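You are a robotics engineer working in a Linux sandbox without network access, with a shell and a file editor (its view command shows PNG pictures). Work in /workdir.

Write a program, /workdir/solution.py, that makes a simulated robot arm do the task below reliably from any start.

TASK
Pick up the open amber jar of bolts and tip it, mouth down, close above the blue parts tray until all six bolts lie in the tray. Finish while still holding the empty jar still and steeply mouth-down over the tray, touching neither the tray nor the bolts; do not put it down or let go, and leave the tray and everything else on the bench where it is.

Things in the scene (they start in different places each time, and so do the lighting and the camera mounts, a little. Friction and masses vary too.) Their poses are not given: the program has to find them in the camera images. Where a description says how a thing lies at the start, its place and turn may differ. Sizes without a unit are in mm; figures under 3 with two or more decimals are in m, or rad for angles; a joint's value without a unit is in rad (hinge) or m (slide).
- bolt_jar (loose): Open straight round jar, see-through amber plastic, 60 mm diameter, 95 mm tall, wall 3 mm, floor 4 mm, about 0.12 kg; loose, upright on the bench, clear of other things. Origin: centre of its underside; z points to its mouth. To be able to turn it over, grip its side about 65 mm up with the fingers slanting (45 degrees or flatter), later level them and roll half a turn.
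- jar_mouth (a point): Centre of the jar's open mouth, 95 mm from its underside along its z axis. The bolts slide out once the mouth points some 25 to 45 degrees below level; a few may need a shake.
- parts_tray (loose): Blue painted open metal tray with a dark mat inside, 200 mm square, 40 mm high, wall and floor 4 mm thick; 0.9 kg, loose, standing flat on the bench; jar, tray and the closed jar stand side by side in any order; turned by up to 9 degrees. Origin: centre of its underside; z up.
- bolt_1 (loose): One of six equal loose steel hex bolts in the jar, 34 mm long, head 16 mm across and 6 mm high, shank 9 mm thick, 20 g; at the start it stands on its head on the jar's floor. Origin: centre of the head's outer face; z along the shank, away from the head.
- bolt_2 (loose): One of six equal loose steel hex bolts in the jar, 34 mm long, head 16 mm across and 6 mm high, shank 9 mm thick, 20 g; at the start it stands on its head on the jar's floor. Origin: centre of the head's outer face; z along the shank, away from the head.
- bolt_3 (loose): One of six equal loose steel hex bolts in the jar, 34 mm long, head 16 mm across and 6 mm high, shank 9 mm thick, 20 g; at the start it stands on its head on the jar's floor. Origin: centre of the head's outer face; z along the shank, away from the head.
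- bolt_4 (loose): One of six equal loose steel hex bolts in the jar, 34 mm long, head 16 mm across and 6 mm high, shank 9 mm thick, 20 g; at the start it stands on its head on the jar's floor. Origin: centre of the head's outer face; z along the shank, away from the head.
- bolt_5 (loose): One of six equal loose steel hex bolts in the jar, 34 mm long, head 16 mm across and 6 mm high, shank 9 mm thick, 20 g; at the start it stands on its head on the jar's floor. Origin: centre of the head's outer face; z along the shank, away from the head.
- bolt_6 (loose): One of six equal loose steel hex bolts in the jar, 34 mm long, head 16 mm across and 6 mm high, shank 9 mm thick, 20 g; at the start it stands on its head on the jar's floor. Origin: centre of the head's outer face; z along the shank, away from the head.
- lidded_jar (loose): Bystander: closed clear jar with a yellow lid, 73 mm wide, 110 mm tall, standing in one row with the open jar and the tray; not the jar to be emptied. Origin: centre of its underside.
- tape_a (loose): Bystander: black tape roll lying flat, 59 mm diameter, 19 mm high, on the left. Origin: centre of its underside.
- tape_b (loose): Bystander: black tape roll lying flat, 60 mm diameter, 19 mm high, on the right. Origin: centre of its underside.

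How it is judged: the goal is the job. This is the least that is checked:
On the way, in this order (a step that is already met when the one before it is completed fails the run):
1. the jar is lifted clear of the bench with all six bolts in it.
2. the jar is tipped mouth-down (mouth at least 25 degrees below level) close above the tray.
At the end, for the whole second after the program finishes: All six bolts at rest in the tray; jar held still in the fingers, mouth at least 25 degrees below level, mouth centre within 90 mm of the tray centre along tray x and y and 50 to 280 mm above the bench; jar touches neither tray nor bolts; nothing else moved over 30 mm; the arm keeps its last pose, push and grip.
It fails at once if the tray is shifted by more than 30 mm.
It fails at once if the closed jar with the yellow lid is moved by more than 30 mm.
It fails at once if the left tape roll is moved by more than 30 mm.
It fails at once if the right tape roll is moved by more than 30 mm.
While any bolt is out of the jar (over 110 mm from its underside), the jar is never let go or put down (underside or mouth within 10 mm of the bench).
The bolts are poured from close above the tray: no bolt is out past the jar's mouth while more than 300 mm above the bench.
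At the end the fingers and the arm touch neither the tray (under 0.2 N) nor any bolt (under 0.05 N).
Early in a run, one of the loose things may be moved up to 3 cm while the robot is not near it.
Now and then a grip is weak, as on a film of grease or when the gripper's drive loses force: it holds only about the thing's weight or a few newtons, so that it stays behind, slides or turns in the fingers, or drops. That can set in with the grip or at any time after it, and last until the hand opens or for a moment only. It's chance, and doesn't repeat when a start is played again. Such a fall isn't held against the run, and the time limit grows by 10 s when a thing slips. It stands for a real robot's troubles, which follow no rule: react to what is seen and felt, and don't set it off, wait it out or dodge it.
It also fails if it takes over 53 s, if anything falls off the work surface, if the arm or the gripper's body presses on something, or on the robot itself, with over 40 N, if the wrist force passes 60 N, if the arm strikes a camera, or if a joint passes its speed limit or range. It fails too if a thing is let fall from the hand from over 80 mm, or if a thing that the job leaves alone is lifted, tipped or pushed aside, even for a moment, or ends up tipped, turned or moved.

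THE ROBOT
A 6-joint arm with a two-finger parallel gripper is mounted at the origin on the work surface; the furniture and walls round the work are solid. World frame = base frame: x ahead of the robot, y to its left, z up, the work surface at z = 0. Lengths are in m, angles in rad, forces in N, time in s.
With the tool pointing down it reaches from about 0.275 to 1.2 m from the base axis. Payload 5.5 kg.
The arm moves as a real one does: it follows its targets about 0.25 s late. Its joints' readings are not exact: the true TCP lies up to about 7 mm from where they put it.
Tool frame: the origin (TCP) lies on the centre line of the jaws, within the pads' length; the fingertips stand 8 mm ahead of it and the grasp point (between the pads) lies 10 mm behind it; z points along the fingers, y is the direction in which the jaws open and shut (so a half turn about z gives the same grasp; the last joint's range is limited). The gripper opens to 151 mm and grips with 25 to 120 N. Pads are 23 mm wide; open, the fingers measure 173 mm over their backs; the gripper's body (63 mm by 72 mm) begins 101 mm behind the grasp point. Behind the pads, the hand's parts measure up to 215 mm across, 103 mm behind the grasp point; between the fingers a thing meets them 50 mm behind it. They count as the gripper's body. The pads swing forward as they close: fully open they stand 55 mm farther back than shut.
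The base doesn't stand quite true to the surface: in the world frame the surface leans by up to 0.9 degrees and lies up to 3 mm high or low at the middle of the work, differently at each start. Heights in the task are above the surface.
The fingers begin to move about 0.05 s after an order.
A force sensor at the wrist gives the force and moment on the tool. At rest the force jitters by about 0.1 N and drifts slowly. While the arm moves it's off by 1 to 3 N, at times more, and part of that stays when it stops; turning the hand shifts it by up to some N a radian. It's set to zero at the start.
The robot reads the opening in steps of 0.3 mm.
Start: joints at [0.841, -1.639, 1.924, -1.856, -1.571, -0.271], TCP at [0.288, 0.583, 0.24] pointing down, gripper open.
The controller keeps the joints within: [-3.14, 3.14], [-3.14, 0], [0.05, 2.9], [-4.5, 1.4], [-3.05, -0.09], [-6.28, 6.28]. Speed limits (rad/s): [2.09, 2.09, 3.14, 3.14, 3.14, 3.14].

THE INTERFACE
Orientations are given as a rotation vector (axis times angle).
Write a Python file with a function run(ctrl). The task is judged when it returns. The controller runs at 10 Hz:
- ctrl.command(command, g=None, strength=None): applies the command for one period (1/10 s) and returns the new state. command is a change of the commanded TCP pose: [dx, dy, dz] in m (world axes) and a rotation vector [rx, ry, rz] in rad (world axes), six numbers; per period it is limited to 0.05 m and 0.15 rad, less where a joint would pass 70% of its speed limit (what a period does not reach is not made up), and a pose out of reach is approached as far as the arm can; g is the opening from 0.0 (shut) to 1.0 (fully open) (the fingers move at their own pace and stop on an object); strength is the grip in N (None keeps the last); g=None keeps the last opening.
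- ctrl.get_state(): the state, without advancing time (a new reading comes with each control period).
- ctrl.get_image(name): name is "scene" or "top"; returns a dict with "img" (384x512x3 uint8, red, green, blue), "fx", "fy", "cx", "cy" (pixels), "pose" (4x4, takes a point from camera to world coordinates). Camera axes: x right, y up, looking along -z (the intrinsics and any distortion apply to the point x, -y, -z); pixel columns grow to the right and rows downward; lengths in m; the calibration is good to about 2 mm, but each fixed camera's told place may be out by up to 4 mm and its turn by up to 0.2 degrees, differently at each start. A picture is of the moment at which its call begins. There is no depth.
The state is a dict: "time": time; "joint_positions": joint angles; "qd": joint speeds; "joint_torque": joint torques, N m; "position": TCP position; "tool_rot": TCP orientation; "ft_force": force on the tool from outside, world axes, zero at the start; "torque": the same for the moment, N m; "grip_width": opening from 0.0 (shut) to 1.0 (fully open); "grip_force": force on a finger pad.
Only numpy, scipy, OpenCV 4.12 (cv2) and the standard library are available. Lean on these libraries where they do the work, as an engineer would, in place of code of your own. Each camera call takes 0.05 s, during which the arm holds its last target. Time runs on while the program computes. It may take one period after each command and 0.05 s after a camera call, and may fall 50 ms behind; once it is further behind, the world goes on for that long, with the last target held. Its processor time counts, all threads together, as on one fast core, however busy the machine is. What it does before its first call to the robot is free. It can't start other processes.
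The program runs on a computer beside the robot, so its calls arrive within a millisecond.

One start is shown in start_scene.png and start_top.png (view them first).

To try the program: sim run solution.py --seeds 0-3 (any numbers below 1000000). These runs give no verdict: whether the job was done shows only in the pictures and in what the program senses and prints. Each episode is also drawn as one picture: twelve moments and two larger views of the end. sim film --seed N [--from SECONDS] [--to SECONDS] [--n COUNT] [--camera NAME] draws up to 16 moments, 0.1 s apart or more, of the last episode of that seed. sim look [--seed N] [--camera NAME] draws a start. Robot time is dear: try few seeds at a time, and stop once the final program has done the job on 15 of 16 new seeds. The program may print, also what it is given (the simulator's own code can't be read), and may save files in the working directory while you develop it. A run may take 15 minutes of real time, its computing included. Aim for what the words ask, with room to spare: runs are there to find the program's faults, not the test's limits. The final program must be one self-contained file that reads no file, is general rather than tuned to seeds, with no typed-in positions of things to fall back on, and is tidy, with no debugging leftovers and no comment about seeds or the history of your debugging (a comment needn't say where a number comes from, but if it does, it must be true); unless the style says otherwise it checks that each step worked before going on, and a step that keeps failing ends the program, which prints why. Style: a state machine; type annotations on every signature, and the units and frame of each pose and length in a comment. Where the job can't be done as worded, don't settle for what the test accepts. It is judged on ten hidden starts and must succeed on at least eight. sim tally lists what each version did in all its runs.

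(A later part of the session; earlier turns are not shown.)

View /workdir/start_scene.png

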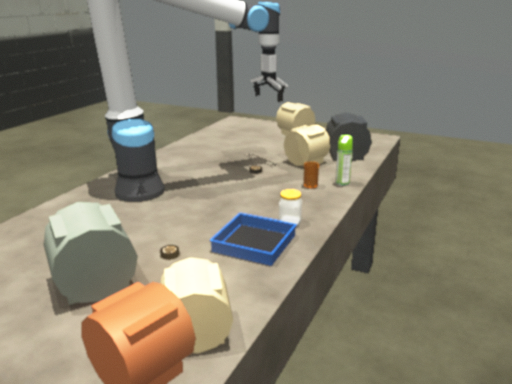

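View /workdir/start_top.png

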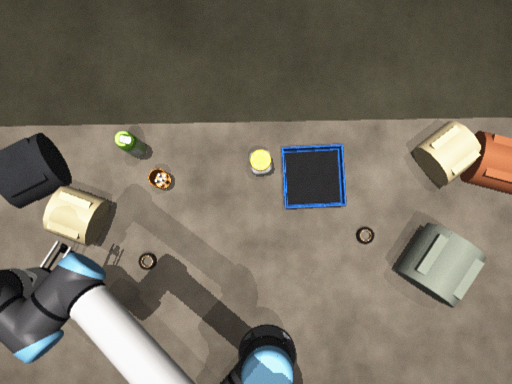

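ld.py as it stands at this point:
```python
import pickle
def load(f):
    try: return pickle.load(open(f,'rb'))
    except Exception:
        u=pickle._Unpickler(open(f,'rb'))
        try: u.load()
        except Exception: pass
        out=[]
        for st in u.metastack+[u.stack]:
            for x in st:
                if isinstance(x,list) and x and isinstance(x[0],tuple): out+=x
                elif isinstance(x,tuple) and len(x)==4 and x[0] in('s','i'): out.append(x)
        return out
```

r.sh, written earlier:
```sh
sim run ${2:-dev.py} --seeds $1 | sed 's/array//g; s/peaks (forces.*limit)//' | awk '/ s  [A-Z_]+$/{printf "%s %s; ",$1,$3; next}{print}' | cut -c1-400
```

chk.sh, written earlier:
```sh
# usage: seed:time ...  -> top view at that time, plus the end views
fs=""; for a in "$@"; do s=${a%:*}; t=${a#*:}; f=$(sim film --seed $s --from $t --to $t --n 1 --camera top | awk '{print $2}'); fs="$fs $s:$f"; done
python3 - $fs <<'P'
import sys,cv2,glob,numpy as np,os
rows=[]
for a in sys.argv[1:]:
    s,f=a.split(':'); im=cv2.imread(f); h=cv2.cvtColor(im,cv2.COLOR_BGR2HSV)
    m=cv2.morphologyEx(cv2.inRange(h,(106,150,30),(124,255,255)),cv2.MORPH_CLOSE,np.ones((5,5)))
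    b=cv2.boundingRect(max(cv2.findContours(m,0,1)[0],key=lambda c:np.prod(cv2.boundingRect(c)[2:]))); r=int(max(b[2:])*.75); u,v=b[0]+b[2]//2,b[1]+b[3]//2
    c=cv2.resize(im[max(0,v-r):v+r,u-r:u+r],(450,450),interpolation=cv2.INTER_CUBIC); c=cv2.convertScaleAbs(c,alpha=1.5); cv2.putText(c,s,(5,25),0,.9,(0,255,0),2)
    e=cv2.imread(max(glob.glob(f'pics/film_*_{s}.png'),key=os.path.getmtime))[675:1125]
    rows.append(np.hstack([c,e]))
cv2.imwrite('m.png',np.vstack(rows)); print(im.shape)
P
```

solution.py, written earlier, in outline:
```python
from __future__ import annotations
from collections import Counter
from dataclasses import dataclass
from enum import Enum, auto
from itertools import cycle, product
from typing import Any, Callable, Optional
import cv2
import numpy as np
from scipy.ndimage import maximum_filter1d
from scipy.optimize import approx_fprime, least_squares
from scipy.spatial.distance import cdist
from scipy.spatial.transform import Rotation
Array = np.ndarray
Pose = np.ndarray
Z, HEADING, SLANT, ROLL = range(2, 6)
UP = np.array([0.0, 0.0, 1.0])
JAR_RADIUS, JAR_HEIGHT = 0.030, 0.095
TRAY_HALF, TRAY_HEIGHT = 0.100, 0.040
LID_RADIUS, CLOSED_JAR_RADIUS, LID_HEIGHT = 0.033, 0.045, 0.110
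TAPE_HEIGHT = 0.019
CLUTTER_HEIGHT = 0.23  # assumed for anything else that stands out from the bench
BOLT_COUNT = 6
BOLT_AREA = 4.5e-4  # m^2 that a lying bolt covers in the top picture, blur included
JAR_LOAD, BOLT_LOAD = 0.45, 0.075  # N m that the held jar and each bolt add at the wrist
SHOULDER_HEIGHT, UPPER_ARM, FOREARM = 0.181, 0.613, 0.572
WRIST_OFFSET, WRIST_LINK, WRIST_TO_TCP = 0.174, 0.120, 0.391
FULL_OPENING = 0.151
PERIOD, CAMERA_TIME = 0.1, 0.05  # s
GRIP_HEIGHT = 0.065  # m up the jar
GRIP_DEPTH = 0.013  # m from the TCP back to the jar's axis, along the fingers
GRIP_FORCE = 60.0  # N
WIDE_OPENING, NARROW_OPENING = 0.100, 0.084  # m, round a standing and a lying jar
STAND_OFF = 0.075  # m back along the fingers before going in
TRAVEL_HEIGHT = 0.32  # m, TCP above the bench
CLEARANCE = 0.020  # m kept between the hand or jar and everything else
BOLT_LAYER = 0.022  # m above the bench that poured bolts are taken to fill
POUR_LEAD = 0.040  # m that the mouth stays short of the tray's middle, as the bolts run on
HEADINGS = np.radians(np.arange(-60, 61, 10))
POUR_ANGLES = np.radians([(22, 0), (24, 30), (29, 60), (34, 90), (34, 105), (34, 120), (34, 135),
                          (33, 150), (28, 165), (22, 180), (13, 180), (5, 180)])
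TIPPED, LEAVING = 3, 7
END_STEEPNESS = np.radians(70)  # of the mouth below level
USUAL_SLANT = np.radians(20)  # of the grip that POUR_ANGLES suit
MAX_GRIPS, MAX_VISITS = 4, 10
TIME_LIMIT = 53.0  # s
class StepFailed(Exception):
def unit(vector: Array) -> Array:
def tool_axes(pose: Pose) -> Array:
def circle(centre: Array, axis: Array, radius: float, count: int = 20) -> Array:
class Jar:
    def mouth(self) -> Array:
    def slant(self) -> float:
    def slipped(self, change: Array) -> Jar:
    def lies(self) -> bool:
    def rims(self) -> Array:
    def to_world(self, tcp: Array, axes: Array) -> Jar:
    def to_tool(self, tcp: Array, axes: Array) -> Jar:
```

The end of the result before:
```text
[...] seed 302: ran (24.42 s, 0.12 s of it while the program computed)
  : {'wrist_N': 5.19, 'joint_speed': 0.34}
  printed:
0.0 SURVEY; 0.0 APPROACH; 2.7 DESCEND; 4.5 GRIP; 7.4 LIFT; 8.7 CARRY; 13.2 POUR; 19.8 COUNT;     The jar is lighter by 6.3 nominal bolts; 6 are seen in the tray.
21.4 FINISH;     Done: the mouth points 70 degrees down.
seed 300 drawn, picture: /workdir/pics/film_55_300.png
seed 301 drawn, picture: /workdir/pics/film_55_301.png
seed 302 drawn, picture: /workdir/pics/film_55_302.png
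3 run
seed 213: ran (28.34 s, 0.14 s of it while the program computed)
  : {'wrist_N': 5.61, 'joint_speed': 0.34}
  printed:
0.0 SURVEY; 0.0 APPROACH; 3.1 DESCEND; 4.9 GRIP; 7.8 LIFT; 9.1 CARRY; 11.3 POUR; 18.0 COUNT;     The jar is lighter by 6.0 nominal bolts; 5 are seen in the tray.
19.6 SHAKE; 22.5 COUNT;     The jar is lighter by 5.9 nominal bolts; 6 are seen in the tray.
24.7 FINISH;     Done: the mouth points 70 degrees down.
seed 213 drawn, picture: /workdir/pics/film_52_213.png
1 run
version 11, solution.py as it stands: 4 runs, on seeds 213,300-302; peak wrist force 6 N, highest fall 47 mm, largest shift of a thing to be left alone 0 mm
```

```bash
cd /workdir; cat > i_alarm.py <<'E'
import sys
sys.path.insert(0,'/workdir')
import solution as S
orig=S.Job.slipping; todo=[0.9,2.3]
def slipping(self):
    r=orig(self)
    if todo and abs(self.robot.pose[S.ROLL])>todo[0]: todo.pop(0); return True
    return r
S.Job.slipping=slipping
run=S.run
E
sh r.sh 213 i_alarm.py &
cat > t5.py <<'E'
import ld,glob,numpy as np,solution as S,io,contextlib
rng=np.random.default_rng(1); E=[]
for f in sorted(glob.glob('data/run_*')):
    L=ld.load(f); I=[e for e in L if e[0]=='i']
    pre=[e for e in I if 3.7<e[1]['time']<5.6 and abs(e[1]['qd']).max()<.03][:2]
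    if len(pre)<2: continue
    class C:
        cur=I[:2]
        def get_state(s): return I[0][1]
        def get_image(s,n): return [e[3] for e in s.cur if e[2]==n][0]
    for what in range(3):
      for k in range(3):
        c=C(); j=S.Job(S.Robot(c)); j.survey(); c.cur=pre
        a=rng.uniform(0,7); d=.03*np.array([np.cos(a),np.sin(a)])
        get=lambda:[j.jar.centre,j.tray,j.lid][what]
        true=get()[:2].copy(); get()[:2]+=d
        with contextlib.redirect_stdout(io.StringIO()): st=j.look_again()
        E.append((what,np.linalg.norm(get()[:2]-true)*1000))
E=np.array(E)
for w,n in enumerate(('jar','tray','lid')): e=np.sort(E[E[:,0]==w,1]); print(n,len(e),np.median(e).round(1),e[-6:].round(1))
E
OMP_NUM_THREADS=1 python3 t5.py; wait
```

```text
jar 57 0.4 [0.9 0.9 0.9 0.9 1.  1. ]
tray 57 2.3 [ 4.1  6.   6.3  7.3 24.9 34.5]
lid 57 1.5 [4.8 4.9 5.2 5.3 5.5 5.7]
seed 213: ran (29.85 s, 0.15 s of it while the program computed)
  : {'wrist_N': 5.6, 'joint_speed': 0.32}
  printed:
0.0 SURVEY; 0.0 APPROACH; 3.2 DESCEND; 5.0 GRIP; 7.9 LIFT; 9.2 CARRY; 11.2 POUR; 12.9 CHECK_HOLD; 13.7 POUR; 16.2 CHECK_HOLD; 16.9 POUR; 19.7 COUNT;     The jar is lighter by 5.9 nominal bolts; 5 are seen in the tray.
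21.2 SHAKE; 24.1 COUNT;     The jar is lighter by 5.8 nominal bolts; 6 are seen in the tray.
26.2 FINISH;     Done: the mouth points 70 degrees down.
seed 213 drawn, picture: /workdir/pics/film_56_213.png
1 run
```

```bash
cd /workdir; sh r.sh 303-306 solution.py | grep -v drawn; sh r.sh 307-310 solution.py | grep -v drawn
```

```text
seed 303: ran (27.67 s, 0.07 s of it while the program computed)
  : {'wrist_N': 5.58, 'joint_speed': 0.28}
  printed:
0.0 SURVEY; 0.0 APPROACH; 2.9 DESCEND; 4.7 GRIP; 7.6 LIFT; 8.9 CARRY; 11.2 POUR; 17.7 COUNT;     The jar is lighter by 5.9 nominal bolts; 5 are seen in the tray.
19.3 SHAKE; 22.1 COUNT;     The jar is lighter by 5.9 nominal bolts; 6 are seen in the tray.
24.2 FINISH;     Done: the mouth points 70 degrees down.
seed 304: ran (30.38 s, 0.23 s of it while the program computed)
  : {'wrist_N': 4.29, 'joint_speed': 0.32}
  printed:
0.0 SURVEY; 0.0 APPROACH; 2.7 DESCEND; 4.5 GRIP; 7.4 LIFT; 8.7 CARRY; 11.5 POUR; 18.0 COUNT;     The jar is lighter by 6.2 nominal bolts; 4 are seen in the tray.
20.5 SHAKE; 24.4 COUNT;     The jar is lighter by 6.0 nominal bolts; 5 are seen in the tray.
26.0 FINISH;     Stopped in FINISH: only 5 bolts can be made out in the tray.
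seed 305: ran (28.03 s, 0.23 s of it while the program computed)
  : {'wrist_N': 5.22, 'joint_speed': 0.32}
  printed:
0.0 SURVEY; 0.0 APPROACH; 2.8 DESCEND; 4.6 GRIP; 7.5 LIFT; 8.8 CARRY; 11.9 POUR; 18.4 COUNT;     The jar is lighter by 6.5 nominal bolts; 5 are seen in the tray.
20.0 SHAKE; 22.8 COUNT;     The jar is lighter by 6.5 nominal bolts; 6 are seen in the tray.
25.0 FINISH;     Done: the mouth points 70 degrees down.
seed 306: ran (30.85 s, 0.3 s of it while the program computed)
  : {'wrist_N': 6.22, 'joint_speed': 0.29}
  printed:
0.0 SURVEY; 0.0 APPROACH; 3.8 DESCEND; 5.6 GRIP; 8.5 LIFT; 9.8 CARRY; 14.3 POUR; 20.9 COUNT;     The jar is lighter by 5.2 nominal bolts; 4 are seen in the tray.
22.4 SHAKE; 25.2 COUNT;     The jar is lighter by 5.2 nominal bolts; 6 are seen in the tray.
27.2 FINISH;     Done: the mouth points 70 degrees down.
4 run
seed 307: ran (28.5 s, 0.25 s of it while the program computed)
  : {'wrist_N': 6.24, 'joint_speed': 0.28}
  printed:
0.0 SURVEY; 0.0 APPROACH; 3.1 DESCEND; 4.9 GRIP; 7.8 LIFT; 9.1 CARRY; 11.7 POUR; 18.2 COUNT;     The jar is lighter by 4.7 nominal bolts; 5 are seen in the tray.
19.8 SHAKE; 22.6 COUNT;     The jar is lighter by 4.6 nominal bolts; 6 are seen in the tray.
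24.7 FINISH;     Done: the mouth points 70 degrees down.
seed 308: ran (25.94 s, 0.44 s of it while the program computed)
  : {'wrist_N': 6.5, 'joint_speed': 0.32}
  printed:
0.0 SURVEY; 0.0 APPROACH; 3.5 DESCEND; 5.2 GRIP; 8.2 LIFT; 9.4 CARRY;     The closed jar has moved by 0.025 m.
11.5 CARRY;     The closed jar has moved by 0.010 m.
12.2 CARRY; 12.8 POUR; 19.3 COUNT;     The jar is lighter by 5.2 nominal bolts; 6 are seen in the tray.
22.3 FINISH;     Done: the mouth points 70 degrees down.
seed 309: ran (22.61 s, 0.11 s of it while the program computed)
  : {'wrist_N': 5.68, 'joint_speed': 0.27}
  printed:
0.0 SURVEY; 0.0 APPROACH; 2.7 DESCEND; 4.5 GRIP; 7.4 LIFT; 8.7 CARRY; 11.7 POUR; 18.2 COUNT;     The jar is lighter by 6.0 nominal bolts; 6 are seen in the tray.
19.8 FINISH;     Done: the mouth points 70 degrees down.
seed 310: ran (29.16 s, 0.16 s of it while the program computed)
  : {'wrist_N': 6.82, 'joint_speed': 0.32}
  printed:
0.0 SURVEY; 0.0 APPROACH; 3.4 DESCEND; 5.2 GRIP; 8.1 LIFT; 9.4 CARRY; 11.5 POUR; 18.2 COUNT;     The jar is lighter by 4.8 nominal bolts; 5 are seen in the tray.
20.1 SHAKE; 23.4 COUNT;     The jar is lighter by 4.6 nominal bolts; 6 are seen in the tray.
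25.8 FINISH;     Done: the mouth points 70 degrees down.
4 run
```

```bash
cd /workdir; sh r.sh 311-315 solution.py | grep -v drawn | tee o1; sim tally | tail -2; sh chk.sh 300:26.2 301:19.8 302:21.3 303:24.1; cp m.png m2.png; sh chk.sh 304:25.9 305:24.9 306:27.1 307:24.6
```

View /workdir/m2.png

View /workdir/m.png

```text
seed 311: ran (23.87 s, 0.33 s of it while the program computed)
  : {'wrist_N': 7.05, 'joint_speed': 0.31}
  printed:
0.0 SURVEY; 0.0 APPROACH; 3.5 DESCEND; 5.3 GRIP; 8.2 LIFT; 9.5 CARRY; 11.7 POUR; 18.2 COUNT;     The jar is lighter by 6.3 nominal bolts; 6 are seen in the tray.
20.7 FINISH;     Done: the mouth points 70 degrees down.
seed 312: ran (23.11 s, 0.31 s of it while the program computed)
  : {'wrist_N': 4.72, 'joint_speed': 0.3}
  printed:
0.0 SURVEY; 0.0 APPROACH; 2.8 DESCEND; 4.6 GRIP; 7.5 LIFT; 8.8 CARRY;     The closed jar has moved by 0.012 m.
10.9 CARRY; 11.6 POUR; 18.1 COUNT;     The jar is lighter by 5.7 nominal bolts; 6 are seen in the tray.
20.1 FINISH;     Done: the mouth points 70 degrees down.
seed 313: ran (31.01 s, 0.36 s of it while the program computed)
  : {'wrist_N': 6.51, 'joint_speed': 0.29}
  printed:
0.0 SURVEY; 0.0 APPROACH; 3.9 DESCEND; 5.7 GRIP; 8.6 LIFT; 9.8 CARRY; 14.3 POUR; 20.8 COUNT;     The jar is lighter by 6.2 nominal bolts; 5 are seen in the tray.
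22.4 SHAKE; 25.2 COUNT;     The jar is lighter by 5.8 nominal bolts; 6 are seen in the tray.
27.3 FINISH;     Done: the mouth points 70 degrees down.
seed 314: ran (29.89 s, 0.19 s of it while the program computed)
  : {'wrist_N': 5.83, 'joint_speed': 0.33}
  printed:
0.0 SURVEY; 0.0 APPROACH; 2.9 DESCEND;     The closed jar has moved by 0.013 m.
2.9 APPROACH; 3.4 DESCEND; 5.2 GRIP;     The closed jar has moved by 0.011 m.
5.2 APPROACH; 5.4 DESCEND; 5.9 GRIP; 8.8 LIFT; 10.1 CARRY; 12.5 POUR; 19.1 COUNT;     The jar is lighter by 5.9 nominal bolts; 3 are seen in the tray.
21.0 SHAKE; 24.1 COUNT;     The jar is lighter by 5.6 nominal bolts; 6 are seen in the tray.
26.3 FINISH;     Done: the mouth points 70 degrees down.
seed 315: ran (22.53 s, 0.18 s of it while the program computed)
  : {'wrist_N': 5.62, 'joint_speed': 0.31}
  printed:
0.0 SURVEY; 0.0 APPROACH; 3.2 DESCEND; 5.0 GRIP; 7.9 LIFT; 9.2 CARRY; 11.3 POUR; 17.9 COUNT;     The jar is lighter by 5.8 nominal bolts; 6 are seen in the tray.
19.6 FINISH;     Done: the mouth points 70 degrees down.
5 run
version 11, solution.py as it stands: 17 runs, on seeds 213,300-315; peak wrist force 7 N, highest fall 61 mm, largest shift of a thing to be left alone 0 mm
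version 12, i_alarm.py: 1 runs, on seeds 213; peak wrist force 6 N, highest fall 35 mm, largest shift of a thing to be left alone 0 mm
(450, 1200, 3)
(450, 1200, 3)
```

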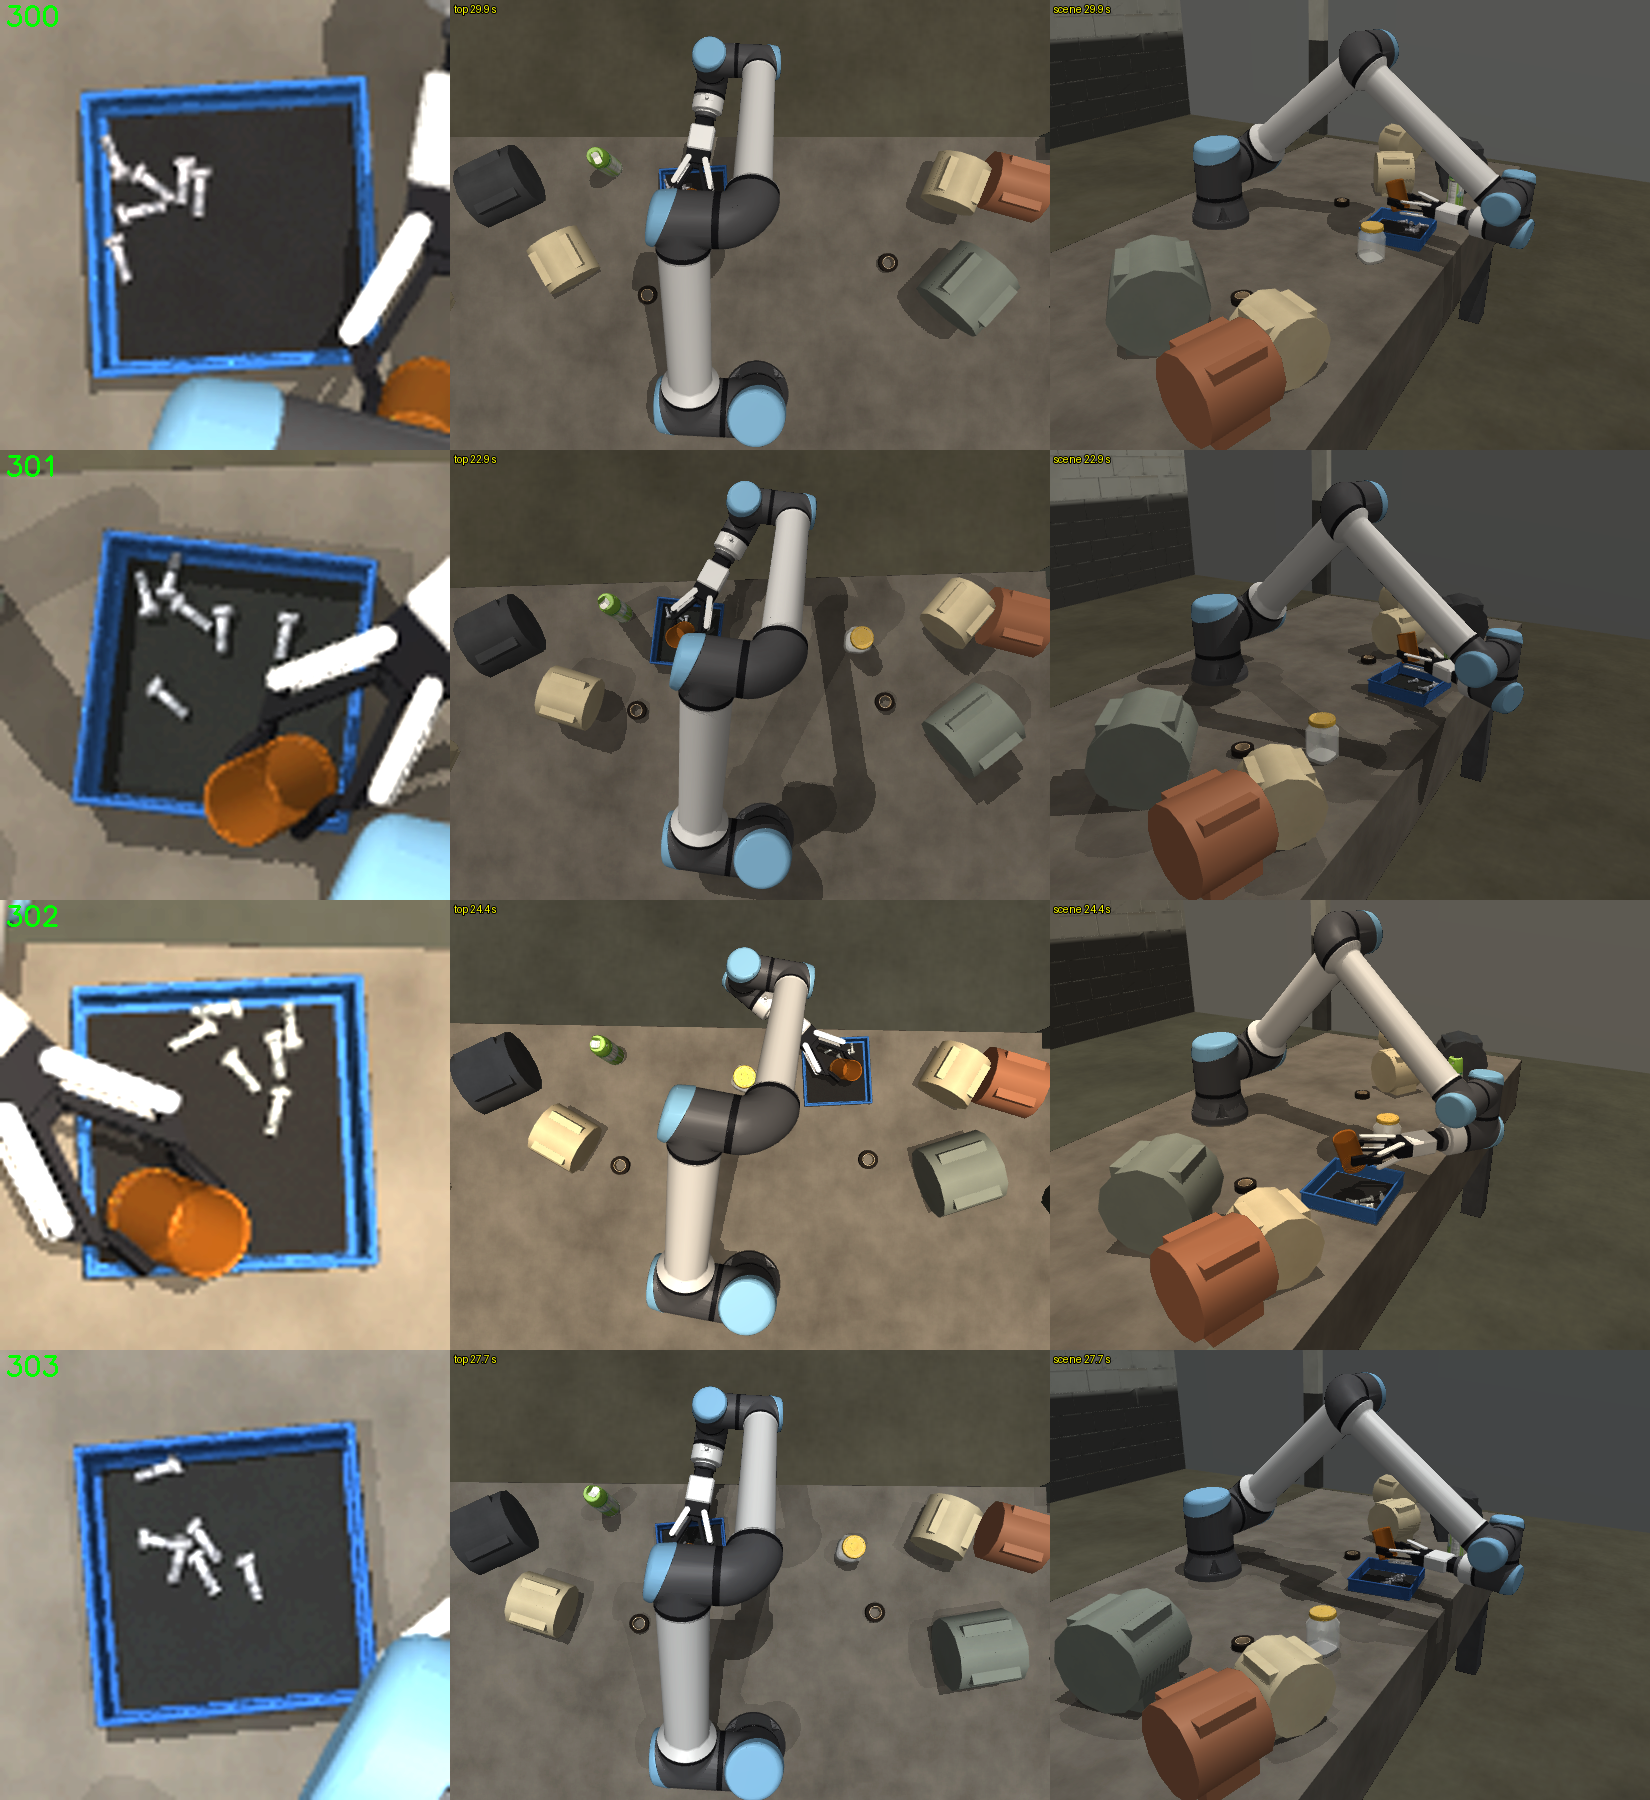

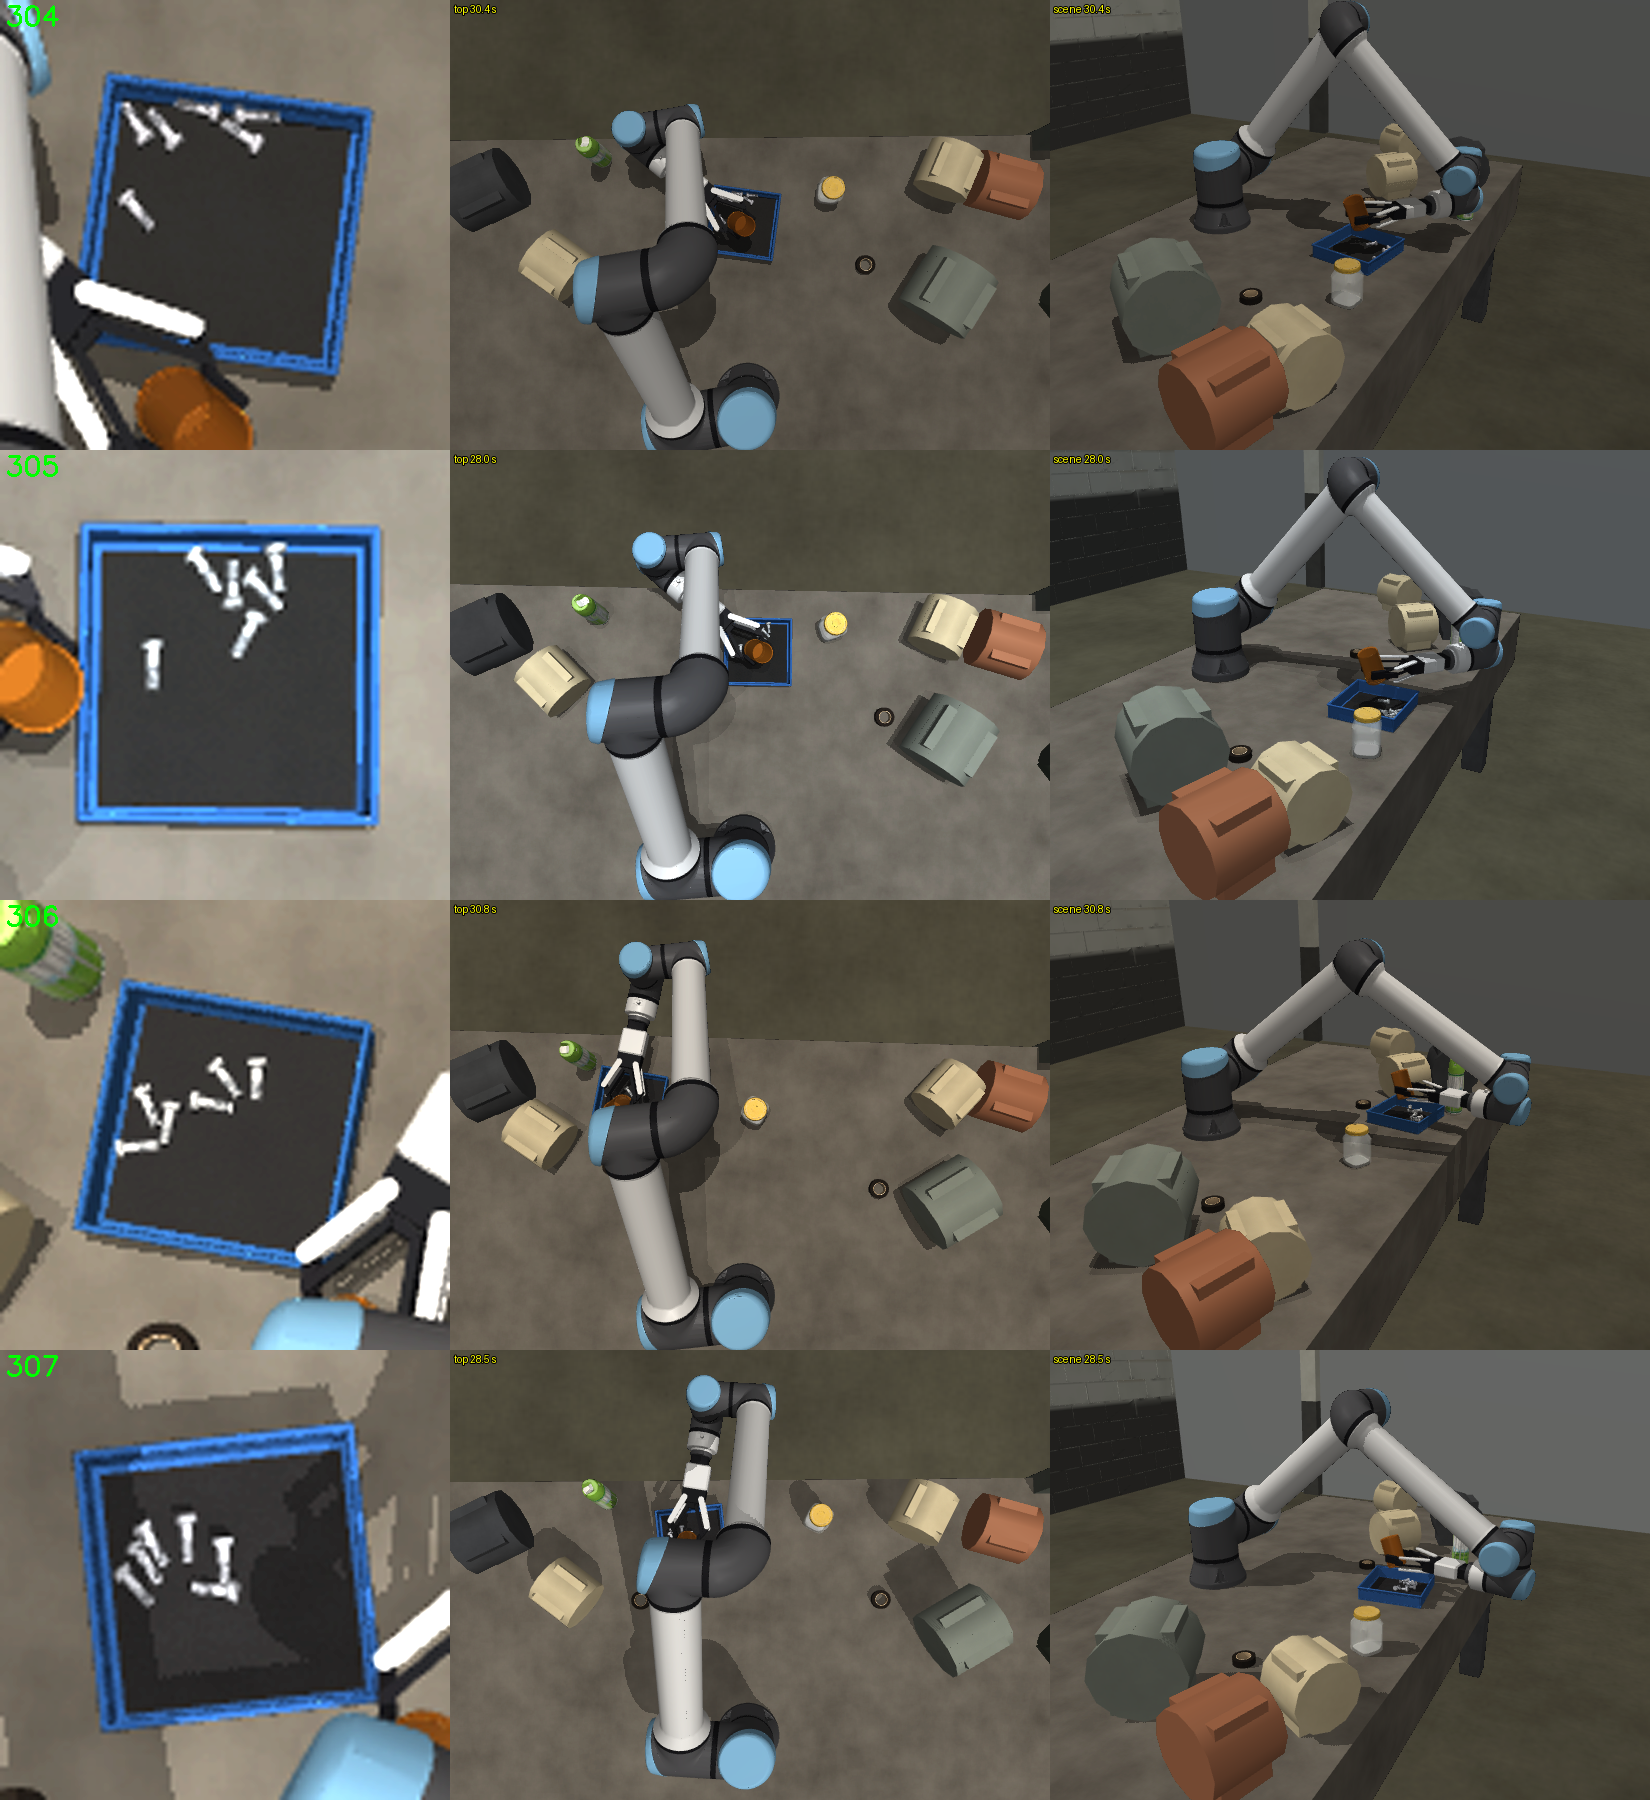

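```bash
cd /workdir; sh chk.sh 308:22.2 309:19.7 310:25.7 311:20.6; cp m.png m2.png; sh chk.sh 312:20.0 313:27.2 314:26.2 315:19.5; grep -n -i "seed\|debug\|open(" solution.py; wc -l solution.py; python3 - <<'E'
import ast
t=ast.parse(open('/workdir/solution.py').read())
print([f.name for f in ast.walk(t) if isinstance(f,ast.FunctionDef) and (f.returns is None or any(a.annotation is None and a.arg!='self' for a in f.args.args))])
names=[n.id for n in ast.walk(t) if isinstance(n,ast.Name) and isinstance(n.ctx,ast.Load)]
print([n.id for s in t.body if isinstance(s,ast.Assign) for n in ast.walk(s.targets[0]) if isinstance(n,ast.Name) and n.id not in names],[s.name for s in t.body if isinstance(s,ast.FunctionDef) and s.name not in names])
E
```

View /workdir/m2.png

View /workdir/m.png

```text
(450, 1200, 3)
(450, 1200, 3)
1090 solution.py
[]
[] ['run']
```

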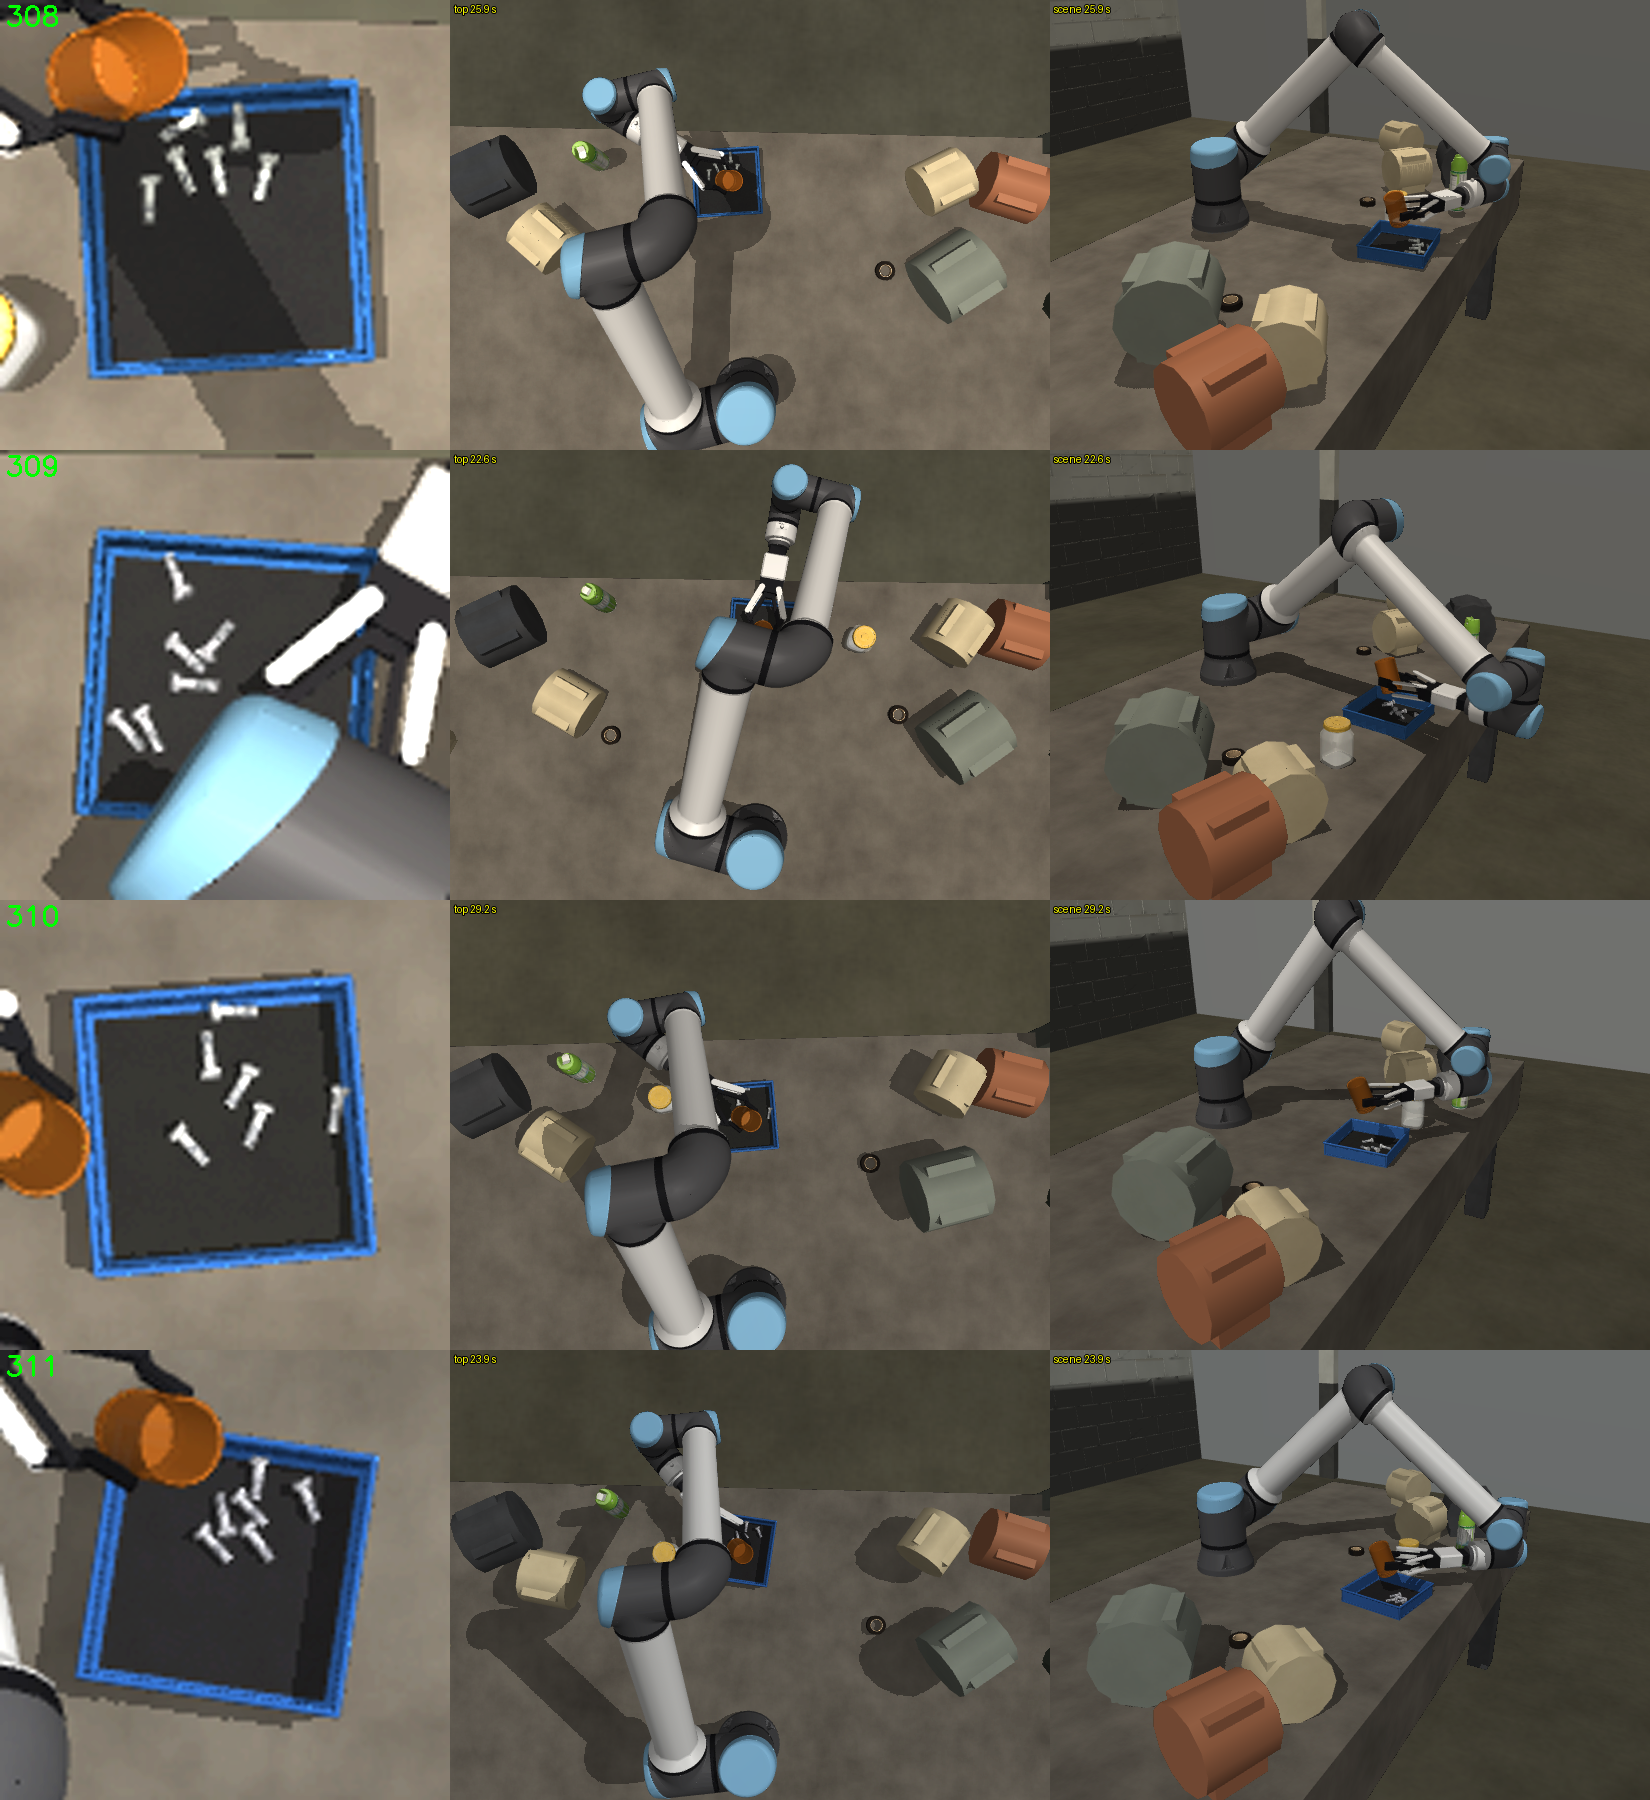

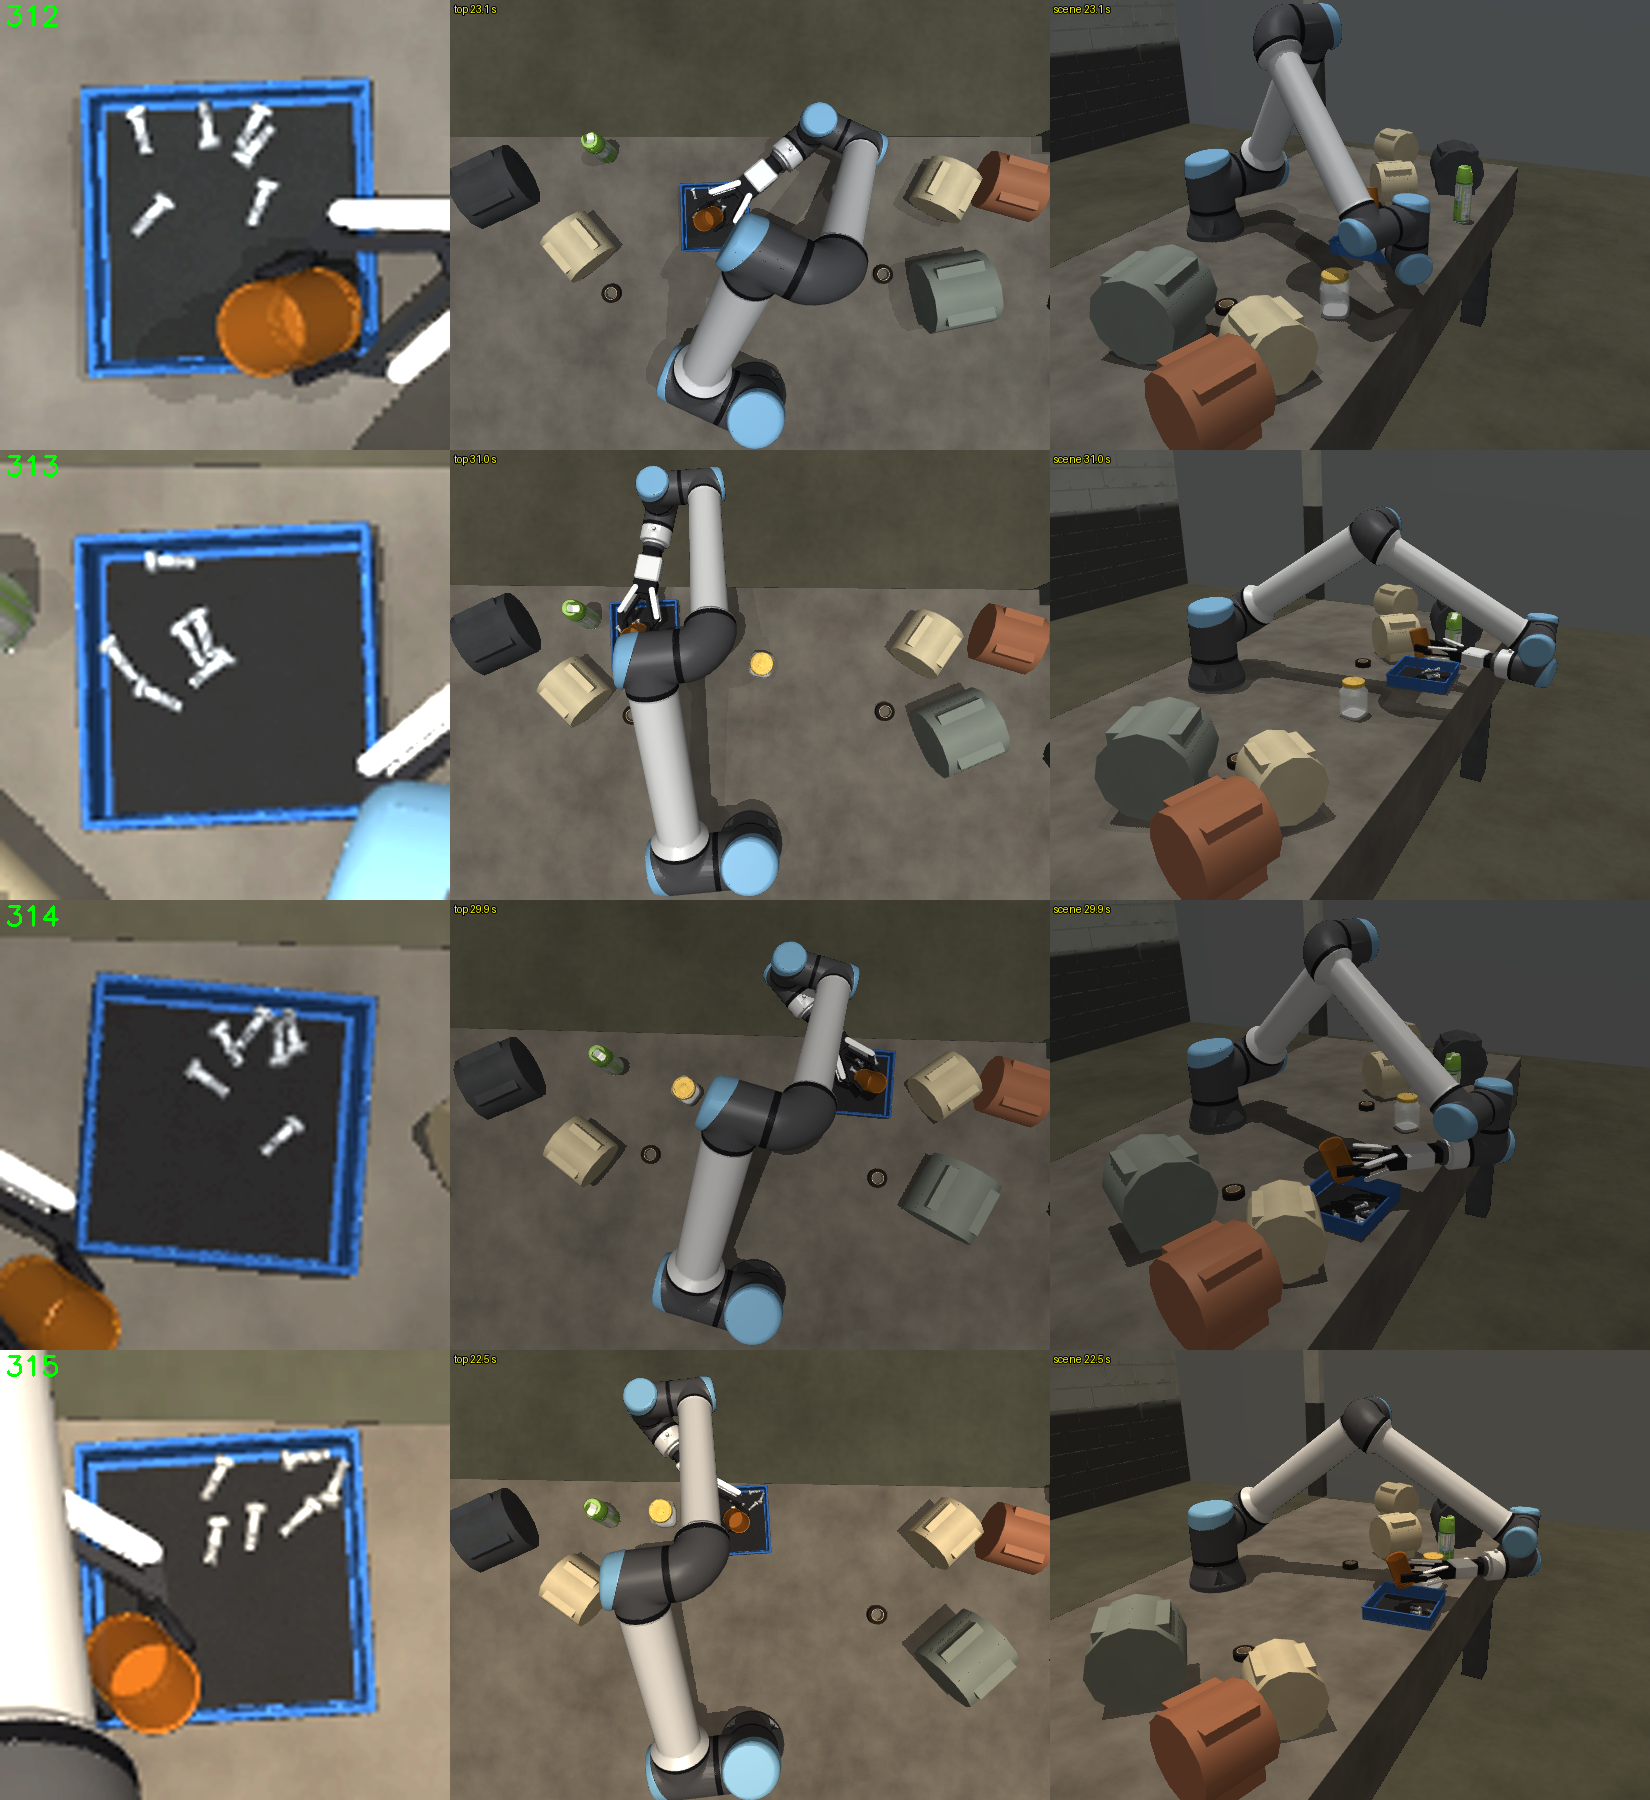

